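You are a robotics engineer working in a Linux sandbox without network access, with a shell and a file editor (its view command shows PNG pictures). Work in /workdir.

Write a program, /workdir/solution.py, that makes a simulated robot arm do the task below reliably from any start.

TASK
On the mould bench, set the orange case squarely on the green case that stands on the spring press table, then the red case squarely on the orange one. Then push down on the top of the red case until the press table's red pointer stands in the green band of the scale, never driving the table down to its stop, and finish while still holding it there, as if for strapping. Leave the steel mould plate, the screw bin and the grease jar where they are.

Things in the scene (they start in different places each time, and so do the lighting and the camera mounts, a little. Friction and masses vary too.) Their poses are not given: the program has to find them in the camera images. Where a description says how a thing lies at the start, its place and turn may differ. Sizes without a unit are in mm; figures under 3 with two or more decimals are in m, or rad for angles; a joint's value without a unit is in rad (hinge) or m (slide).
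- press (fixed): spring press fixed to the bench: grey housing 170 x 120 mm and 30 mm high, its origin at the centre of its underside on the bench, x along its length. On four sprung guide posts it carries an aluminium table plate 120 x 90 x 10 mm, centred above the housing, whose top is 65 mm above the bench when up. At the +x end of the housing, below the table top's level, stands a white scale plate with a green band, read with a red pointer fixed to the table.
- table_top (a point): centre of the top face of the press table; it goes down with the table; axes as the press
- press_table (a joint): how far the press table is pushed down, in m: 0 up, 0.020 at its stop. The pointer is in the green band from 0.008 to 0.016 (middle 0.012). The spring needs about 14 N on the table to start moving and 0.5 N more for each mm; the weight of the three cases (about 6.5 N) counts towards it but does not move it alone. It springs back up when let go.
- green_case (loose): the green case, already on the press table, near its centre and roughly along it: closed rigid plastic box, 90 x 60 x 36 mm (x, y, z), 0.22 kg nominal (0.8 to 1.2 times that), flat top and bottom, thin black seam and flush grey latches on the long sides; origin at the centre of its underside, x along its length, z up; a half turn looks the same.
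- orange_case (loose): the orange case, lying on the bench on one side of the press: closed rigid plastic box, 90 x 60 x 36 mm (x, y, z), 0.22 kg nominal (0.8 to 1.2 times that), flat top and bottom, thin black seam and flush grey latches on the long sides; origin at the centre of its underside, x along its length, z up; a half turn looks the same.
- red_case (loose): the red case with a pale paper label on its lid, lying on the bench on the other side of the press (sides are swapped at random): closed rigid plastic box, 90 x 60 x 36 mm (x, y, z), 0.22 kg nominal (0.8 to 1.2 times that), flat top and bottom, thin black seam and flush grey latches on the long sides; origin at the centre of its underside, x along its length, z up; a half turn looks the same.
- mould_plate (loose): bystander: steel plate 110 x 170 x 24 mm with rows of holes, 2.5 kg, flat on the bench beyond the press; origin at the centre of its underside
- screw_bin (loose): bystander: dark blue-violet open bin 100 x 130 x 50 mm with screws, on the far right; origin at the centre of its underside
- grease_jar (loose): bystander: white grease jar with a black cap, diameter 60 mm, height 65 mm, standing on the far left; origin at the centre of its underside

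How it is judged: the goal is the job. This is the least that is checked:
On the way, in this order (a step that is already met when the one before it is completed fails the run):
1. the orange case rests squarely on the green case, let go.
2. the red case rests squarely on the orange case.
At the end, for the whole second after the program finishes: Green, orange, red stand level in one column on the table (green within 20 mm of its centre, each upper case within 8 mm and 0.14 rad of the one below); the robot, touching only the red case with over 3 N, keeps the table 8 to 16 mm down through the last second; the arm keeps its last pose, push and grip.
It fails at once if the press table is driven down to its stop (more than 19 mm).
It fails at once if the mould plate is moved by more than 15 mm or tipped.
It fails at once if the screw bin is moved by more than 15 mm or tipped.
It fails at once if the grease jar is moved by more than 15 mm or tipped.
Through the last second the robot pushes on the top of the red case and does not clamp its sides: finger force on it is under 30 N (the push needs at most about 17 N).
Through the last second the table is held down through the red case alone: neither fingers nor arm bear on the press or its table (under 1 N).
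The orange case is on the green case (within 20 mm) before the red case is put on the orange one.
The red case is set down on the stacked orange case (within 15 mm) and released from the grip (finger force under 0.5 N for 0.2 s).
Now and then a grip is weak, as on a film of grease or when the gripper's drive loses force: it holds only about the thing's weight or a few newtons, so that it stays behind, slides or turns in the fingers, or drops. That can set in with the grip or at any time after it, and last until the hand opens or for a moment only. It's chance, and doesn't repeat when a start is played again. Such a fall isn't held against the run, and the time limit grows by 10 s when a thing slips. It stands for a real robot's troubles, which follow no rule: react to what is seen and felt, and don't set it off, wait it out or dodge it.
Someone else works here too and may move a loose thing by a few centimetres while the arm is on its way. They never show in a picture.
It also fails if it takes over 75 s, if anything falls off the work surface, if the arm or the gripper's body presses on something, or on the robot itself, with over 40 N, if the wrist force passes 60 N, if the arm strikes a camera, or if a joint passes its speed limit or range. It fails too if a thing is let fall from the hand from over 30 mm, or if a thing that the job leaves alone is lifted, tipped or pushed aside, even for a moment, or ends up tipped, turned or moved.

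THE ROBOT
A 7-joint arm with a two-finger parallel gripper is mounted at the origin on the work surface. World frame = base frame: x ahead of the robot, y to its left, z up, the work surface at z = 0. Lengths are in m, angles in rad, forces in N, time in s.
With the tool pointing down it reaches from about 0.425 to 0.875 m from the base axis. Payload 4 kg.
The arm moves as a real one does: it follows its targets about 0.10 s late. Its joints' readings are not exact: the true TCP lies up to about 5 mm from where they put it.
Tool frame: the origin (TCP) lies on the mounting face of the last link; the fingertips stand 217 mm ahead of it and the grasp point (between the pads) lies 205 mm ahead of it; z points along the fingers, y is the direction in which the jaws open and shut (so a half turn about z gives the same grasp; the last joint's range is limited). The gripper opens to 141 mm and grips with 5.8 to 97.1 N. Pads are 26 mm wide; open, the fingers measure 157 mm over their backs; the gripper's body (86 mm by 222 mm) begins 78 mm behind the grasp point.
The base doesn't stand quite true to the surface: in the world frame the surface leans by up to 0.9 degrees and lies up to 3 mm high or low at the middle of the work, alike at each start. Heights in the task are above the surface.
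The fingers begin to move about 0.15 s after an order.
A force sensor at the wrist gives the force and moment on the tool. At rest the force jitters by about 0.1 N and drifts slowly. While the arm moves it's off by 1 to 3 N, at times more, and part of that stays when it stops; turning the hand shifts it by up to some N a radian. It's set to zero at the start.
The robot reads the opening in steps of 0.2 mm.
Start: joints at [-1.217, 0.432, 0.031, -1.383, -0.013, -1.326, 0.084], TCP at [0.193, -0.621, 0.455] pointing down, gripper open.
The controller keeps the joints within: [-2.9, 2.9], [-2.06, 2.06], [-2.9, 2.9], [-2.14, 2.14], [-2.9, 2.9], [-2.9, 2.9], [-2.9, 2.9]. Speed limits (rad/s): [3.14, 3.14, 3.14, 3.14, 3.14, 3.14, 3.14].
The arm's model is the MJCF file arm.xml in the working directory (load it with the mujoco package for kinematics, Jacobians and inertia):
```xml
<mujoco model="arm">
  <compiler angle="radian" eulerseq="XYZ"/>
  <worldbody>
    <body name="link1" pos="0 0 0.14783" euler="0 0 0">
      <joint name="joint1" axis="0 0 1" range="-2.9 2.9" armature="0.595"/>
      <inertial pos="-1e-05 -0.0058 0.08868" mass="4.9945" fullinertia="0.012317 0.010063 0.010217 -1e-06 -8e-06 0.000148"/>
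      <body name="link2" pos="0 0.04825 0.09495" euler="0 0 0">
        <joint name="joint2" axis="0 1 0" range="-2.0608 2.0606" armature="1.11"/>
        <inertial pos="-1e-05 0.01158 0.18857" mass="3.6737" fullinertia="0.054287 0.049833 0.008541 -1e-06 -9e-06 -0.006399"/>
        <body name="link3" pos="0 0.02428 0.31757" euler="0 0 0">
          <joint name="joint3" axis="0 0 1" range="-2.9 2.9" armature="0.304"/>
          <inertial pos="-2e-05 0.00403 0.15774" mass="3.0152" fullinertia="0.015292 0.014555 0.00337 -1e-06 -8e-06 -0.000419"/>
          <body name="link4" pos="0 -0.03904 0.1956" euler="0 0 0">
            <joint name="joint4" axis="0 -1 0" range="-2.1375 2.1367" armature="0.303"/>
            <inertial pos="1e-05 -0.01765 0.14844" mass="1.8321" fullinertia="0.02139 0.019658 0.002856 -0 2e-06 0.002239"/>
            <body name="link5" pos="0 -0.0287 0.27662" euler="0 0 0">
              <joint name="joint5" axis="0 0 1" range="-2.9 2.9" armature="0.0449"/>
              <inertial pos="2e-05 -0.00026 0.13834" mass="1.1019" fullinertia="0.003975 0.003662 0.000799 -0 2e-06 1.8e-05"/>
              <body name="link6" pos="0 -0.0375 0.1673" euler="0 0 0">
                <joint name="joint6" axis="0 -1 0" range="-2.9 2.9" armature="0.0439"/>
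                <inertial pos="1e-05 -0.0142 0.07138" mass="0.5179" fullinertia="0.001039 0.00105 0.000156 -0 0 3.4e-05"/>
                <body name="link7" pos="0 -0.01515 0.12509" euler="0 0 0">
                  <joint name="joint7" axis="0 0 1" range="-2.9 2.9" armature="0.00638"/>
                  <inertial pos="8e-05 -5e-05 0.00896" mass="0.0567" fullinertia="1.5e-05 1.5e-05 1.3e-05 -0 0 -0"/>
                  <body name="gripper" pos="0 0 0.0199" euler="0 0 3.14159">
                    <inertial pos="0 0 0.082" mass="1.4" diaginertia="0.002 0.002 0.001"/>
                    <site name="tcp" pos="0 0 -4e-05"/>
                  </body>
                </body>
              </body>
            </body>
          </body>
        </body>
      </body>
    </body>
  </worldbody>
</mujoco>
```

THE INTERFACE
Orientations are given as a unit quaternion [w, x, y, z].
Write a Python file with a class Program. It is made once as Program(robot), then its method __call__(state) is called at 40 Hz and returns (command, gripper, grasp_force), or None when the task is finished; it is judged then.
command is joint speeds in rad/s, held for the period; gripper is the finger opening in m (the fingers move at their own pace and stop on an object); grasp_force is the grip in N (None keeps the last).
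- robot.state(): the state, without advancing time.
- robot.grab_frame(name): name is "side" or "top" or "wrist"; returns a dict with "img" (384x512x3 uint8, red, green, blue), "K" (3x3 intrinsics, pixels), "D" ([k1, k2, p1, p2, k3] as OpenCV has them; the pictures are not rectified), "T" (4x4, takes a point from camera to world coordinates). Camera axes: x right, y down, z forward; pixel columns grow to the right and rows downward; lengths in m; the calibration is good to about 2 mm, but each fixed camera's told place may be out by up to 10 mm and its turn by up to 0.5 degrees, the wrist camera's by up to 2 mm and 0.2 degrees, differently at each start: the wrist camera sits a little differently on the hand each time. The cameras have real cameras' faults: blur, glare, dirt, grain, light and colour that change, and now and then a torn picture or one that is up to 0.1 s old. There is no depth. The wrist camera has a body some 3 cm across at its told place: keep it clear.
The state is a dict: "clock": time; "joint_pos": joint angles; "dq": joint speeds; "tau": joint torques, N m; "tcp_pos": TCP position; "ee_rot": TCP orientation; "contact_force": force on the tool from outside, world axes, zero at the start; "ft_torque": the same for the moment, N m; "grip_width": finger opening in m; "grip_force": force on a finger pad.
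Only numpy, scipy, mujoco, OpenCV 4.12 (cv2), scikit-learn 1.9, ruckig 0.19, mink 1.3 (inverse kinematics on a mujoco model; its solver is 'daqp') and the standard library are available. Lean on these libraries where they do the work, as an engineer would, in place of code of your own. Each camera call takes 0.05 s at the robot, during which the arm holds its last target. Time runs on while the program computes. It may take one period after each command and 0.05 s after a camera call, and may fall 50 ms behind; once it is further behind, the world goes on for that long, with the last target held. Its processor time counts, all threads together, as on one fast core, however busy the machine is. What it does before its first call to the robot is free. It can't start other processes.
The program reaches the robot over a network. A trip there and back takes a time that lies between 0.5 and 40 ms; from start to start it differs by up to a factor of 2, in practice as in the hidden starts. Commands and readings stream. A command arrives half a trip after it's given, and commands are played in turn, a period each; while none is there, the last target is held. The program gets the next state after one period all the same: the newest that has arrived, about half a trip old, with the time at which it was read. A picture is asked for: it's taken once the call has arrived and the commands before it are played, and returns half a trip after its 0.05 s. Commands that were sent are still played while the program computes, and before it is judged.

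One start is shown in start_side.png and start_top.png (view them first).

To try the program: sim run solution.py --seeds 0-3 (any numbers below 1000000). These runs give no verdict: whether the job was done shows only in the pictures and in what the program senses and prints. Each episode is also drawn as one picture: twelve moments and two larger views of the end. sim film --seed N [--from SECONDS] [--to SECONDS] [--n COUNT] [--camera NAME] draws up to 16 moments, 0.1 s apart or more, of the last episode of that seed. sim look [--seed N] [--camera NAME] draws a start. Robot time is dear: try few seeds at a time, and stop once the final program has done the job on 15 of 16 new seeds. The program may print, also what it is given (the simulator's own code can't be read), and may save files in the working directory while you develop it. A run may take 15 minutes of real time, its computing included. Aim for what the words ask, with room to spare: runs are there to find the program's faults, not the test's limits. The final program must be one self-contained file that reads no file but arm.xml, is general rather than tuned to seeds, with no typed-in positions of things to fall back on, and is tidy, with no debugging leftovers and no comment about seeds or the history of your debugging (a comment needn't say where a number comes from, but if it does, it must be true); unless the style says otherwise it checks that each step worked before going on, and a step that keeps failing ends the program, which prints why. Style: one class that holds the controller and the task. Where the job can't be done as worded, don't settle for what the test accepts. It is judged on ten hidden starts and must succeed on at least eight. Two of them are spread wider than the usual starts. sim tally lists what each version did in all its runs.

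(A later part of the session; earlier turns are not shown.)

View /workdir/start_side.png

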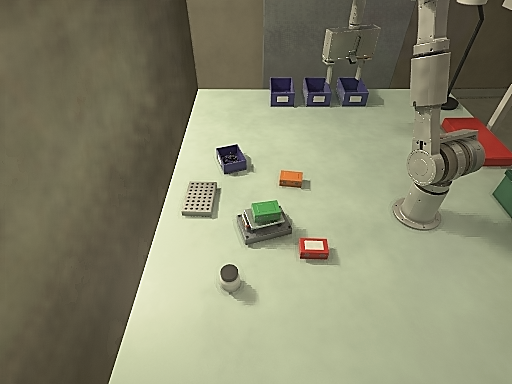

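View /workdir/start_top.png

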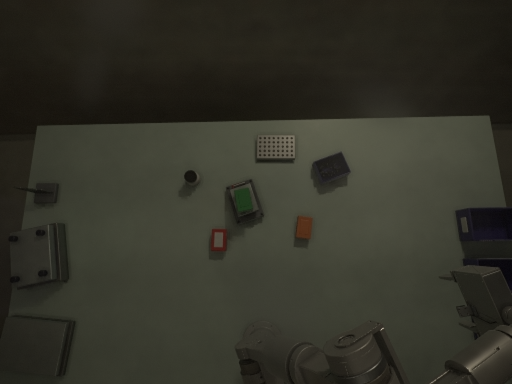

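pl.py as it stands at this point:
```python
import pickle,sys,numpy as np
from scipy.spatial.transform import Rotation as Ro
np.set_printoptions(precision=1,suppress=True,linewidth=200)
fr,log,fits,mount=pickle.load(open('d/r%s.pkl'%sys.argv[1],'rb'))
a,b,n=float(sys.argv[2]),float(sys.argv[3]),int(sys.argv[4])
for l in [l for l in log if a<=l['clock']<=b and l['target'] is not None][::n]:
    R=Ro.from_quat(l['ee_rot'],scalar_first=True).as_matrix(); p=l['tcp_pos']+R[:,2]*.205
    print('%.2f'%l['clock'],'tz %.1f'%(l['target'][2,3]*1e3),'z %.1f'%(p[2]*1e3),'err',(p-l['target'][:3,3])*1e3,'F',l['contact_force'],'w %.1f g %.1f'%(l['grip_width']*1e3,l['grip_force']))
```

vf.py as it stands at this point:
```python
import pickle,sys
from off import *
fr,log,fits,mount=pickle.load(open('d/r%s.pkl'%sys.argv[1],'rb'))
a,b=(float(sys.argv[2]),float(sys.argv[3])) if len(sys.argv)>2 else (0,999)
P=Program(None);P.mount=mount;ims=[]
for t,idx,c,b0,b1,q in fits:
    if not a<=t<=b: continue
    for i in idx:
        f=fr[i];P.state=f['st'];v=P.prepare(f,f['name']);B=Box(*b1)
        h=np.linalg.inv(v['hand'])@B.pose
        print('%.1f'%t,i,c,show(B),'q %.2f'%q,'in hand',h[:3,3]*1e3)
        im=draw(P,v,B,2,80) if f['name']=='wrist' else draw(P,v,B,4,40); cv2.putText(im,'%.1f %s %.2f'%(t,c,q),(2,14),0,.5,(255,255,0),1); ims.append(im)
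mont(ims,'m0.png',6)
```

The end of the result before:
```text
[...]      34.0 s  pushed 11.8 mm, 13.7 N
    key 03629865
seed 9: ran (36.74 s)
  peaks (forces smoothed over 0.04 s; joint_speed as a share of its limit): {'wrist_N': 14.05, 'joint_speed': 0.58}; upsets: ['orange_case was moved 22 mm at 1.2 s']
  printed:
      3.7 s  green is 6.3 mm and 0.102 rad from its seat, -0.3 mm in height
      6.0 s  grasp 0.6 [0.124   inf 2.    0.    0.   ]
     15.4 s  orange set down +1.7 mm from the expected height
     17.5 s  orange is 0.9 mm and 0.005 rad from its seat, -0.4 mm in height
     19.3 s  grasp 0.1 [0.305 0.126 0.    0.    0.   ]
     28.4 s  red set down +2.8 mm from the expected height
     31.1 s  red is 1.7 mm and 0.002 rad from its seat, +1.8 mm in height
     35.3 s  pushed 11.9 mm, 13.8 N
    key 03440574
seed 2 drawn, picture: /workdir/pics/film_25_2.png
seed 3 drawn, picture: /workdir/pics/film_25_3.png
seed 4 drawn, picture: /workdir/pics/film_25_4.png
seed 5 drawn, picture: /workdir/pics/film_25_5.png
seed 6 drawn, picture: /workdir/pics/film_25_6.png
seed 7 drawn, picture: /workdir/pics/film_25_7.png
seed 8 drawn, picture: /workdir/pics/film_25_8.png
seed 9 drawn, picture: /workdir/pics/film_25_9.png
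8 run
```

```bash
cd /workdir; python pl.py 03664558 18.8 24 2; python pl.py 03664558 38.6 43.2 3; python vf.py 03664558
```

View /workdir/m0.png

```text
18.81 tz 121.6 z 126.6 err [-0.   0.1  4.9] F [-2.2 -0.2  0.5] w 81.9 g 0.0
18.86 tz 119.6 z 124.6 err [-0.   0.1  4.9] F [-2.5 -0.4  0.1] w 81.9 g 0.0
18.91 tz 117.6 z 122.6 err [-0.   0.1  4.9] F [-2.3 -0.4  0.1] w 81.9 g 0.0
18.96 tz 115.7 z 120.6 err [-0.   0.1  4.9] F [-2.5 -0.2 -0.1] w 81.9 g 0.0
19.01 tz 114.2 z 118.6 err [-0.   0.1  4.3] F [-2.9 -0.1  0.4] w 81.9 g 0.0
19.06 tz 114.0 z 116.6 err [-0.1  0.1  2.6] F [-2.5  0.1  0.1] w 81.9 g 0.0
19.11 tz 114.0 z 114.9 err [-0.3  0.1  1. ] F [-2.3 -0.8 -0.1] w 81.9 g 0.0
19.16 tz 114.0 z 114.1 err [-0.4  0.1  0.1] F [-2.6 -0.3 -0.2] w 81.9 g 0.0
19.21 tz 114.0 z 113.9 err [-0.3  0.1 -0.1] F [-2.4 -0.3 -0.1] w 81.9 g 0.0
19.26 tz 114.0 z 113.9 err [-0.2  0.1 -0. ] F [-2.1 -0.3  0.1] w 81.9 g 0.0
19.31 tz 114.0 z 113.9 err [-0.2  0.1 -0.1] F [-2.2 -0.2  0. ] w 81.9 g 0.0
19.36 tz 114.0 z 113.9 err [-0.2  0.1 -0. ] F [-2.1 -0.3  0.2] w 81.9 g 0.0
19.41 tz 114.0 z 113.9 err [-0.2  0.1 -0.1] F [-2.2 -0.2  0.3] w 81.9 g 0.0
19.46 tz 114.0 z 113.9 err [-0.2  0.1 -0. ] F [-2.  -0.3  0.1] w 81.5 g 0.0
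19.51 tz 114.0 z 113.9 err [-0.2  0.1 -0.1] F [-2.2 -0.2  0.2] w 77.2 g 0.0
19.56 tz 114.0 z 113.9 err [-0.2  0.1 -0.1] F [-2.  -0.3  0.2] w 71.1 g 0.0
19.61 tz 114.0 z 113.9 err [-0.2  0.1 -0.1] F [-2.  -0.4  0.1] w 64.3 g 0.0
19.66 tz 114.0 z 113.9 err [-0.2  0.2 -0.1] F [-2.1 -0.5 -0.2] w 59.9 g 40.0
19.71 tz 114.0 z 113.9 err [-0.2  0.2 -0.1] F [-2.  -0.3 -0. ] w 59.9 g 40.0
19.76 tz 114.0 z 113.9 err [-0.2  0.2 -0.1] F [-2.1 -0.2  0.2] w 59.9 g 40.0
19.81 tz 114.0 z 113.9 err [-0.2  0.2 -0.1] F [-2.1 -0.4 -0. ] w 59.9 g 40.0
19.93 tz 114.2 z 113.9 err [-0.2  0.2 -0.3] F [-2.1 -0.1  0.1] w 60.0 g 6.2
19.98 tz 114.3 z 113.9 err [-0.2  0.2 -0.4] F [-2.1 -0.2  0.1] w 60.0 g 5.9
20.02 tz 115.0 z 113.9 err [-0.2  0.2 -1.1] F [-2.1 -0.1  0.1] w 60.0 g 5.8
20.07 tz 117.5 z 113.9 err [-0.2  0.2 -3.6] F [-2.1 -0.2  0.1] w 60.0 g 5.8
20.12 tz 122.2 z 113.9 err [-0.2  0.2 -8.3] F [-1.8 -0.2 -0.1] w 60.0 g 5.8
20.18 tz 127.8 z 114.0 err [ -1.1   0.3 -13.8] F [-1.   0.1  0.1] w 60.0 g 5.8
20.23 tz 133.2 z 115.5 err [ -3.    0.5 -17.7] F [-2.7  0.  -2.3] w 60.0 g 5.8
20.27 tz 137.1 z 120.0 err [ -3.9   0.5 -17.1] F [-3.  -0.  -1.6] w 60.0 g 5.8
20.32 tz 138.7 z 126.1 err [ -3.7   0.5 -12.6] F [-3.   0.7 -0.6] w 60.0 g 5.8
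20.38 tz 139.0 z 131.6 err [-2.8  0.3 -7.3] F [-2.6  0.1  0.3] w 60.0 g 5.8
20.43 tz 139.0 z 135.4 err [-1.8  0.2 -3.6] F [-2.1 -0.4  1.2] w 59.9 g 5.8
20.48 tz 139.0 z 137.1 err [-1.3  0.1 -1.8] F [-2.1 -0.5  0.2] w 59.9 g 5.8
20.52 tz 139.0 z 137.7 err [-1.2  0.1 -1.3] F [-2.4 -0.7 -0.1] w 59.9 g 5.8
20.57 tz 139.0 z 137.9 err [-1.2  0.1 -1.1] F [-2.3 -0.8 -0.2] w 59.9 g 5.8
20.62 tz 139.0 z 138.0 err [-1.2  0.1 -1. ] F [-2.5 -0.8 -0.5] w 59.9 g 5.8
20.68 tz 138.8 z 138.1 err [-1.1  0.1 -0.6] F [-2.6 -0.7 -0.5] w 59.9 g 5.8
20.73 tz 138.2 z 138.3 err [-1.1  0.1  0.1] F [-2.4 -0.7 -0.4] w 59.9 g 5.8
20.77 tz 137.6 z 138.3 err [-1.1  0.1  0.8] F [-2.3 -0.7  0.1] w 59.9 g 5.8
20.82 tz 137.0 z 138.3 err [-1.1  0.1  1.4] F [-2.3 -0.7 -0.1] w 59.9 g 5.8
20.88 tz 136.4 z 138.3 err [-1.   0.1  1.9] F [-3.3 -0.7  0.2] w 59.9 g 5.8
20.93 tz 135.8 z 138.3 err [-0.4  0.   2.5] F [-3.  -0.6 -0.1] w 59.9 g 5.8
20.98 tz 135.2 z 138.3 err [0.2 0.  3.1] F [-3.  -0.3  0.1] w 59.9 g 5.8
21.02 tz 134.6 z 138.3 err [ 0.7 -0.   3.7] F [-3.1 -0.6 -0.1] w 59.9 g 5.8
21.07 tz 134.0 z 138.3 err [ 1.3 -0.   4.3] F [-2.7 -0.7 -0.2] w 59.9 g 5.8
21.12 tz 133.4 z 138.3 err [ 1.7 -0.1  4.9] F [-2.4 -0.8  0.5] w 59.9 g 5.8
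21.18 tz 132.8 z 138.0 err [ 1.9 -0.1  5.2] F [-2.3 -0.6  0.4] w 59.9 g 5.8
21.23 tz 132.2 z 137.4 err [ 1.9 -0.1  5.2] F [-1.9 -0.4  0.7] w 59.9 g 5.8
21.27 tz 131.6 z 136.3 err [ 1.6 -0.1  4.7] F [-2.  -0.1  0.4] w 59.9 g 5.8
21.32 tz 131.0 z 135.1 err [1.2 0.  4.1] F [-2.1 -0.2  0.5] w 59.9 g 5.8
21.38 tz 130.4 z 133.9 err [0.9 0.1 3.5] F [-1.8 -0.2  0.7] w 59.9 g 5.8
21.43 tz 129.8 z 132.8 err [0.6 0.1 3. ] F [-2.2 -0.2  0.6] w 60.0 g 5.8
21.48 tz 129.2 z 131.8 err [0.4 0.1 2.6] F [-2.1 -0.2  0.7] w 60.0 g 5.8
21.52 tz 128.6 z 130.9 err [0.2 0.2 2.3] F [-2.2 -0.   0.9] w 60.0 g 5.8
21.57 tz 128.0 z 130.0 err [0.1 0.2 2.1] F [-2.2 -0.5  0.7] w 60.0 g 5.8
21.62 tz 127.4 z 129.2 err [0.  0.2 1.9] F [-2.2 -0.4  0.7] w 60.0 g 5.8
21.68 tz 126.8 z 128.5 err [-0.   0.2  1.7] F [-2.1 -0.3  0.7] w 60.0 g 5.8
21.73 tz 126.2 z 127.8 err [-0.1  0.2  1.6] F [-2.4 -0.1  0.9] w 60.0 g 5.8
21.77 tz 125.6 z 127.1 err [-0.1  0.2  1.6] F [-2.3 -0.3  0.9] w 60.0 g 5.8
21.82 tz 125.0 z 126.5 err [-0.1  0.2  1.5] F [-2.   0.   0.6] w 60.0 g 5.8
21.88 tz 124.4 z 125.9 err [-0.2  0.2  1.5] F [-2.1 -0.2  0.9] w 60.0 g 5.8
21.93 tz 123.8 z 125.2 err [-0.2  0.2  1.5] F [-2.3  0.2  0.7] w 60.0 g 5.8
21.98 tz 123.2 z 124.6 err [-0.2  0.2  1.5] F [-2.2  0.1  0.5] w 60.0 g 5.8
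22.02 tz 122.6 z 124.0 err [-0.2  0.2  1.4] F [-2.3 -0.2  0.7] w 60.0 g 5.8
22.07 tz 122.0 z 123.4 err [-0.2  0.2  1.4] F [-2.4 -0.2  0.6] w 60.0 g 5.8
22.12 tz 121.4 z 122.8 err [-0.2  0.3  1.4] F [-2.5 -0.4  0.6] w 60.0 g 5.8
22.18 tz 120.8 z 122.2 err [-0.2  0.3  1.4] F [-2.4 -0.1  0.7] w 60.0 g 5.8
22.23 tz 120.2 z 121.6 err [-0.2  0.3  1.4] F [-2.3 -0.2  0.7] w 60.0 g 5.8
22.27 tz 119.6 z 121.0 err [-0.2  0.3  1.4] F [-2.6 -0.2  0.7] w 60.0 g 5.8
22.32 tz 119.0 z 120.4 err [-0.2  0.3  1.4] F [-2.8 -0.1  0.7] w 60.0 g 5.8
22.38 tz 118.4 z 119.8 err [-0.2  0.3  1.4] F [-2.2 -0.4  0.6] w 60.0 g 5.8
22.43 tz 117.8 z 119.2 err [-0.2  0.3  1.4] F [-2.2 -0.   0.4] w 60.0 g 5.8
22.48 tz 117.2 z 118.6 err [-0.2  0.2  1.4] F [-2.1  0.3  0.6] w 60.0 g 5.8
22.52 tz 116.6 z 118.0 err [-0.2  0.3  1.5] F [-2.4  0.2  0.6] w 60.0 g 5.8
22.57 tz 116.0 z 117.4 err [-0.2  0.3  1.5] F [-2.2  0.1  0.6] w 60.0 g 5.8
22.62 tz 115.4 z 116.8 err [-0.2  0.3  1.4] F [-2.3  0.2  0.4] w 60.0 g 5.8
22.68 tz 114.8 z 116.2 err [-0.2  0.3  1.4] F [-2.2  0.5  0.4] w 60.0 g 5.8
22.73 tz 114.2 z 115.6 err [-0.2  0.3  1.4] F [-2.3  0.5  0.5] w 60.0 g 5.8
22.77 tz 113.6 z 115.0 err [-0.2  0.3  1.4] F [-2.2  0.1  0.6] w 60.0 g 5.8
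22.82 tz 113.0 z 114.4 err [-0.2  0.3  1.4] F [-2.2  0.3  0.6] w 60.0 g 5.8
22.88 tz 112.4 z 113.8 err [-0.2  0.3  1.4] F [-2.3  0.4  0.7] w 60.0 g 5.8
22.93 tz 111.8 z 113.2 err [-0.2  0.3  1.4] F [-2.3  0.5  0.6] w 60.0 g 5.8
22.98 tz 111.2 z 112.6 err [-0.2  0.2  1.5] F [-2.   0.6  0.7] w 60.0 g 5.8
23.02 tz 110.6 z 112.0 err [-0.2  0.3  1.5] F [-2.3  0.3  0.6] w 60.0 g 5.8
23.07 tz 110.0 z 111.4 err [-0.2  0.3  1.5] F [-2.2  0.1  0.7] w 60.0 g 5.8
23.12 tz 109.4 z 110.8 err [-0.2  0.3  1.5] F [-2.2  0.5  0.4] w 60.0 g 5.8
23.18 tz 110.3 z 110.3 err [-0.1  0.2  0. ] F [-2.6  0.5  3. ] w 60.0 g 6.9
23.23 tz 110.3 z 110.2 err [ 0.   0.  -0.1] F [-2.3  0.2  4.3] w 60.0 g 6.3
23.27 tz 110.3 z 110.2 err [ 0.1 -0.  -0.1] F [-2.2  0.2  3.2] w 60.0 g 5.7
23.32 tz 110.3 z 110.2 err [ 0.1  0.  -0.1] F [-2.2  0.1  3.2] w 60.0 g 5.8
23.38 tz 110.3 z 110.0 err [ 0.1  0.  -0.3] F [-2.2 -0.3  0.4] w 62.3 g 0.0
23.43 tz 110.3 z 109.9 err [-0.1 -0.1 -0.4] F [-2.5 -0.5 -0.3] w 67.8 g 0.0
23.48 tz 110.3 z 109.9 err [-0.2 -0.  -0.4] F [-2.1 -0.3  0.6] w 74.2 g 0.0
23.52 tz 110.3 z 109.9 err [-0.2 -0.  -0.4] F [-2.5 -0.2 -0.2] w 80.6 g 0.0
23.57 tz 110.3 z 110.0 err [-0.2 -0.  -0.4] F [-2.1 -0.4  0.4] w 83.3 g 0.0
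23.62 tz 110.3 z 109.9 err [-0.2  0.  -0.4] F [-2.4 -0.3 -0.1] w 84.2 g 0.0
23.68 tz 110.3 z 109.9 err [-0.1 -0.  -0.4] F [-2.3 -0.6  0.5] w 84.7 g 0.0
23.73 tz 110.3 z 109.9 err [-0.2 -0.  -0.4] F [-2.3 -0.4 -0. ] w 84.7 g 0.0
23.77 tz 110.5 z 109.9 err [-0.2 -0.  -0.6] F [-2.2 -0.3  0.3] w 84.8 g 0.0
23.82 tz 112.0 z 109.9 err [-0.2 -0.  -2.1] F [-2.4 -0.4  0.2] w 84.8 g 0.0
23.88 tz 115.9 z 109.9 err [-0.2 -0.  -6. ] F [-2.2 -0.2  0.2] w 84.8 g 0.0
23.93 tz 122.9 z 109.9 err [ -0.3  -0.  -13. ] F [-2.1 -0.2  0.1] w 84.8 g 0.0
23.98 tz 131.8 z 110.5 err [ -1.4   0.1 -21.2] F [-1.4  0.  -2.3] w 84.8 g 0.0
38.61 tz 16.8 z 18.8 err [ 0.  -0.3  1.9] F [-1.3  0.2 -0.3] w 81.9 g 0.0
38.68 tz 16.8 z 17.1 err [-0.1 -0.5  0.2] F [-1.5 -0.1 -0.2] w 81.9 g 0.0
38.76 tz 16.8 z 16.8 err [-0.  -0.4 -0. ] F [-1.6  0.1  0.1] w 81.9 g 0.0
38.83 tz 16.8 z 16.8 err [-0.  -0.3 -0. ] F [-1.4 -0.   0.2] w 81.9 g 0.0
38.91 tz 16.8 z 16.8 err [-0.1 -0.2 -0. ] F [-1.3  0.2 -0. ] w 81.9 g 0.0
38.98 tz 16.8 z 16.8 err [-0.1 -0.1 -0. ] F [-1.5  0.2  0. ] w 81.5 g 0.0
39.06 tz 16.8 z 16.8 err [-0.2 -0.1 -0. ] F [-1.6  0.2  0.1] w 74.3 g 0.0
39.13 tz 16.8 z 16.8 err [-0.2 -0.1 -0. ] F [-1.6  0.2 -0. ] w 64.3 g 0.0
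39.21 tz 16.8 z 16.8 err [-0.1  0.1 -0. ] F [-1.5  0.1 -0.6] w 59.9 g 40.0
39.28 tz 16.8 z 16.8 err [-0.1  0.1 -0.1] F [-1.5 -0.1 -0.1] w 59.9 g 40.0
39.42 tz 17.0 z 16.8 err [-0.1  0.1 -0.2] F [-1.6 -0.1 -0.2] w 59.9 g 12.1
39.50 tz 17.1 z 16.8 err [-0.1  0.1 -0.4] F [-1.5  0.  -0.2] w 59.9 g 11.8
39.58 tz 18.8 z 16.8 err [-0.1  0.1 -2. ] F [-1.5  0.1 -0.2] w 59.9 g 11.8
39.65 tz 25.0 z 16.8 err [-0.1  0.1 -8.2] F [-0.8  0.7 -1. ] w 59.9 g 11.8
39.73 tz 33.5 z 18.0 err [ -1.9  -1.7 -15.5] F [-1.7 -0.1 -3.4] w 59.9 g 11.8
39.80 tz 39.9 z 24.4 err [ -3.3  -3.3 -15.5] F [-2.1  0.  -1.6] w 59.9 g 11.8
39.88 tz 41.8 z 32.9 err [-2.9 -3.1 -8.8] F [-2.7 -0.2 -0.7] w 59.9 g 11.8
39.95 tz 41.8 z 38.7 err [-1.5 -1.8 -3.1] F [-1.3 -0.  -0.4] w 59.9 g 11.8
40.02 tz 41.8 z 40.7 err [-0.9 -1.1 -1.1] F [-1.4 -0.1 -0.7] w 59.9 g 11.8
40.10 tz 41.8 z 41.1 err [-0.9 -1.1 -0.7] F [-1.7  0.  -1.1] w 59.9 g 11.8
40.17 tz 41.8 z 41.2 err [-0.9 -1.1 -0.6] F [-1.7 -0.1 -1. ] w 59.9 g 11.8
40.25 tz 41.0 z 41.3 err [-0.8 -0.9  0.3] F [-1.7  0.  -1. ] w 59.9 g 11.8
40.33 tz 40.1 z 41.4 err [-0.7 -0.9  1.2] F [-1.8  0.1 -1.1] w 59.9 g 11.8
40.40 tz 39.2 z 41.4 err [-0.6 -0.8  2.1] F [-2.3 -0.5 -0.1] w 59.9 g 11.8
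40.48 tz 38.3 z 41.4 err [ 0.1 -0.1  3.1] F [-2.  -0.3 -0.1] w 59.9 g 11.8
40.55 tz 37.4 z 41.4 err [0.7 0.6 4. ] F [-1.7 -0.3  0.2] w 59.9 g 11.8
40.62 tz 36.5 z 40.8 err [1.2 1.  4.3] F [-1.8 -0.4  1.2] w 59.9 g 11.8
40.70 tz 35.6 z 39.7 err [1.4 1.3 4.1] F [-2.1 -0.7  1.2] w 59.9 g 11.8
40.77 tz 34.7 z 38.4 err [1.6 1.4 3.7] F [-1.7 -0.6  0.8] w 59.9 g 11.8
40.85 tz 33.8 z 37.0 err [1.5 1.5 3.2] F [-1.4  0.6  1.1] w 59.9 g 11.8
40.92 tz 32.9 z 35.6 err [1.5 1.4 2.7] F [-1.4  0.3  1. ] w 59.9 g 11.8
41.00 tz 32.0 z 34.3 err [1.5 1.4 2.3] F [-1.1  0.3  1.2] w 59.9 g 11.8
41.08 tz 31.1 z 33.2 err [1.4 1.3 2.1] F [-1.  1.  1.] w 59.9 g 11.8
41.15 tz 30.2 z 32.1 err [1.  0.8 1.8] F [-1.2  0.4  1. ] w 59.9 g 11.8
41.23 tz 29.3 z 31.0 err [0.6 0.5 1.7] F [-1.   0.5  1.2] w 59.9 g 11.8
41.30 tz 28.4 z 30.0 err [0.4 0.3 1.6] F [-1.2  0.7  1. ] w 59.9 g 11.8
41.38 tz 27.5 z 29.1 err [0.3 0.1 1.6] F [-0.9  0.6  1.1] w 59.9 g 11.8
41.45 tz 26.6 z 28.2 err [0.2 0.  1.5] F [-1.2  0.7  1.2] w 59.9 g 11.8
41.52 tz 25.7 z 27.3 err [ 0.1 -0.   1.5] F [-1.1  0.7  1.1] w 59.9 g 11.8
41.60 tz 24.8 z 26.3 err [ 0.1 -0.1  1.5] F [-1.1  0.8  1. ] w 59.9 g 11.8
41.67 tz 23.9 z 25.4 err [ 0.  -0.1  1.5] F [-1.   0.8  1.1] w 59.9 g 11.8
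41.75 tz 23.0 z 24.5 err [-0.  -0.1  1.5] F [-0.9  0.7  1.3] w 59.9 g 11.8
41.83 tz 22.1 z 23.6 err [-0.  -0.2  1.5] F [-1.   0.7  1.1] w 59.9 g 11.8
41.90 tz 21.2 z 22.7 err [-0.  -0.2  1.5] F [-1.   0.6  1.1] w 59.9 g 11.8
41.98 tz 20.3 z 21.8 err [-0.1 -0.2  1.5] F [-1.1  0.8  1. ] w 59.9 g 11.8
42.05 tz 19.4 z 20.9 err [-0.1 -0.2  1.5] F [-1.4  0.6  1. ] w 59.9 g 11.8
42.12 tz 18.5 z 20.0 err [-0.1 -0.2  1.5] F [-1.4  0.7  1.3] w 59.9 g 11.8
42.20 tz 17.6 z 19.1 err [-0.1 -0.2  1.5] F [-1.   0.7  1. ] w 59.9 g 11.8
42.27 tz 16.7 z 18.2 err [-0.2 -0.2  1.5] F [-1.2  0.6  1. ] w 59.9 g 11.8
42.35 tz 15.8 z 17.3 err [-0.3 -0.1  1.4] F [-1.1  0.4  1.1] w 59.9 g 11.8
42.42 tz 14.9 z 16.4 err [-0.3 -0.1  1.4] F [-1.2  0.8  1.2] w 59.9 g 11.8
42.50 tz 14.0 z 15.5 err [-0.3 -0.1  1.4] F [-1.3  0.4  1.1] w 59.9 g 11.8
42.58 tz 13.1 z 14.6 err [-0.3 -0.1  1.4] F [-1.1  0.7  0.8] w 59.9 g 11.8
42.65 tz 12.2 z 13.7 err [-0.3 -0.1  1.4] F [-1.2  0.4  1.1] w 59.9 g 11.8
42.73 tz 11.3 z 12.8 err [-0.3 -0.1  1.4] F [-1.   0.4  1.1] w 59.9 g 11.8
42.80 tz 12.0 z 12.0 err [-0.3 -0.1  0. ] F [-2.1 -0.2  5.3] w 59.9 g 13.0
42.88 tz 12.0 z 12.0 err [ 0.2  0.3 -0.1] F [-1.2  0.   8.4] w 60.0 g 12.1
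42.95 tz 12.0 z 12.0 err [ 0.2  0.3 -0.1] F [-1.1  0.1  7.5] w 60.0 g 11.8
43.02 tz 12.0 z 12.1 err [-1.  -1.6  0. ] F [-5.3 -5.1 19.5] w 64.8 g 9.3
43.10 tz 12.0 z 12.4 err [-3.  -5.6  0.3] F [-19.4 -12.3  41.1] w 74.0 g 20.1
43.17 tz 12.0 z 12.7 err [-4.6 -8.1  0.6] F [-21.9 -15.2  46.1] w 80.4 g 23.0
4.1 2 green [633.1 -79.4  76.6] rpy [ -0.    0.  172.9] q 1.00 in hand [51.8  1.1 61.3]
4.1 2 dark [627.2 -80.5   9.9] rpy [ -0.    0.  175.2] q 0.94 in hand [ 46.2   3.  128.1]
6.3 3 orange [ 395.9 -300.4   12.5] rpy [ -0.   -0.  151.2] q 1.00 in hand [ 48.2  -8.3 119.3]
8.0 4 orange [ 395.  -300.4   12.9] rpy [ -0.    0.  151.3] q 0.96 in hand [-0.8  0.6 49.8]
10.1 5 orange [ 395.1 -300.7   13.8] rpy [ -0.   -0.  151.5] q 0.85 in hand [0.4 0.4 1. ]
11.6 6 orange [ 393.7 -301.7  143.2] rpy [ -0.   -0.  153.1] q 0.92 in hand [-0.2  1.4  1.3]
13.4 7 orange [610.9 -78.9 143.4] rpy [  0.   -0.  172.4] q 0.85 in hand [0.  1.3 0.5]
13.4 7 green [633.1 -79.7  76.6] rpy [ -0.    0.  172.8] q 0.97 in hand [22.1 -1.5 67.3]
16.9 8 orange [635.5 -76.5 114.1] rpy [  0.    0.  171.2] q 1.00 in hand [51.4 -3.6 53.8]
17.6 9 orange [634.2 -76.8 112. ] rpy [  0.    0.  171.2] q 0.97 in hand [-1.1  2.  52.5]
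19.8 10 orange [634.1 -78.  114.3] rpy [ -0.  -0. 173.] q 0.93 in hand [ 0.3  1.3 -0.4]
25.1 11 orange [635.7 -77.2 114.2] rpy [ -0.  -0. 171.] q 1.00 in hand [50.7 -1.4 55.4]
25.9 12 orange [634.6 -77.4 112. ] rpy [ -0.   -0.  171.2] q 0.96 in hand [-0.9  0.4 52.7]
28.1 13 orange [634.2 -78.1 114.5] rpy [ -0.  -0. 172.] q 0.85 in hand [-0.1  0.9 -0.5]
28.9 14 orange [633.8 -78.  144.3] rpy [ -0.   -0.1 172.8] q 0.90 in hand [-0.1  1.2 -0.6]
29.6 15 orange [610.9 -76.  143. ] rpy [ -0.   -0.1 172.7] q 0.93 in hand [-0.2  1.1 -0.7]
29.6 15 green [633.  -79.5  76.6] rpy [ -0.    0.  173.1] q 1.00 in hand [22.2  1.3 65.8]
32.9 16 orange [636.1 -78.  114. ] rpy [ -0.   -0.  171.7] q 1.00 in hand [52.3 -3.  54. ]
35.2 17 red [396.8 347.7  15.2] rpy [  0.   -0.  148.5] q 1.00 in hand [ 56.7  -9.7 154. ]
37.2 18 red [395.8 347.1  14.8] rpy [ -0.   -0.  148.7] q 0.99 in hand [ 0.4  1.3 50.5]
39.3 19 red [396.2 346.5  15.7] rpy [ -0.    0.  148.5] q 0.90 in hand [0.8 0.4 1. ]
45.1 20 red [397.3 347.2  15.6] rpy [ -0.   -0.  148.9] q 1.00 in hand [ 51.1  -2.2 153.3]
47.1 21 red [396.1 346.7  14.7] rpy [ -0.   -0.  149.2] q 1.00 in hand [ 0.1  1.5 51. ]
49.2 22 red [396.  346.1  15.7] rpy [ -0.   -0.  149.2] q 0.90 in hand [0.4 0.6 0.9]
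50.7 23 red [395.  345.2 180.9] rpy [  0.1  -0.  150.3] q 0.78 in hand [-0.   1.4  0.9]
52.9 24 red [614.1 -71.4 180.4] rpy [ -0.1  -0.1 171.8] q 0.92 in hand [-0.5  1.   0.3]
52.9 24 orange [636.  -77.7 113.9] rpy [ -0.   -0.  171.3] q 0.94 in hand [22.3  3.9 66.7]
56.4 25 red [638.  -75.8 150.9] rpy [ -0.    0.  170.4] q 0.99 in hand [51.1 -3.1 54.4]
```

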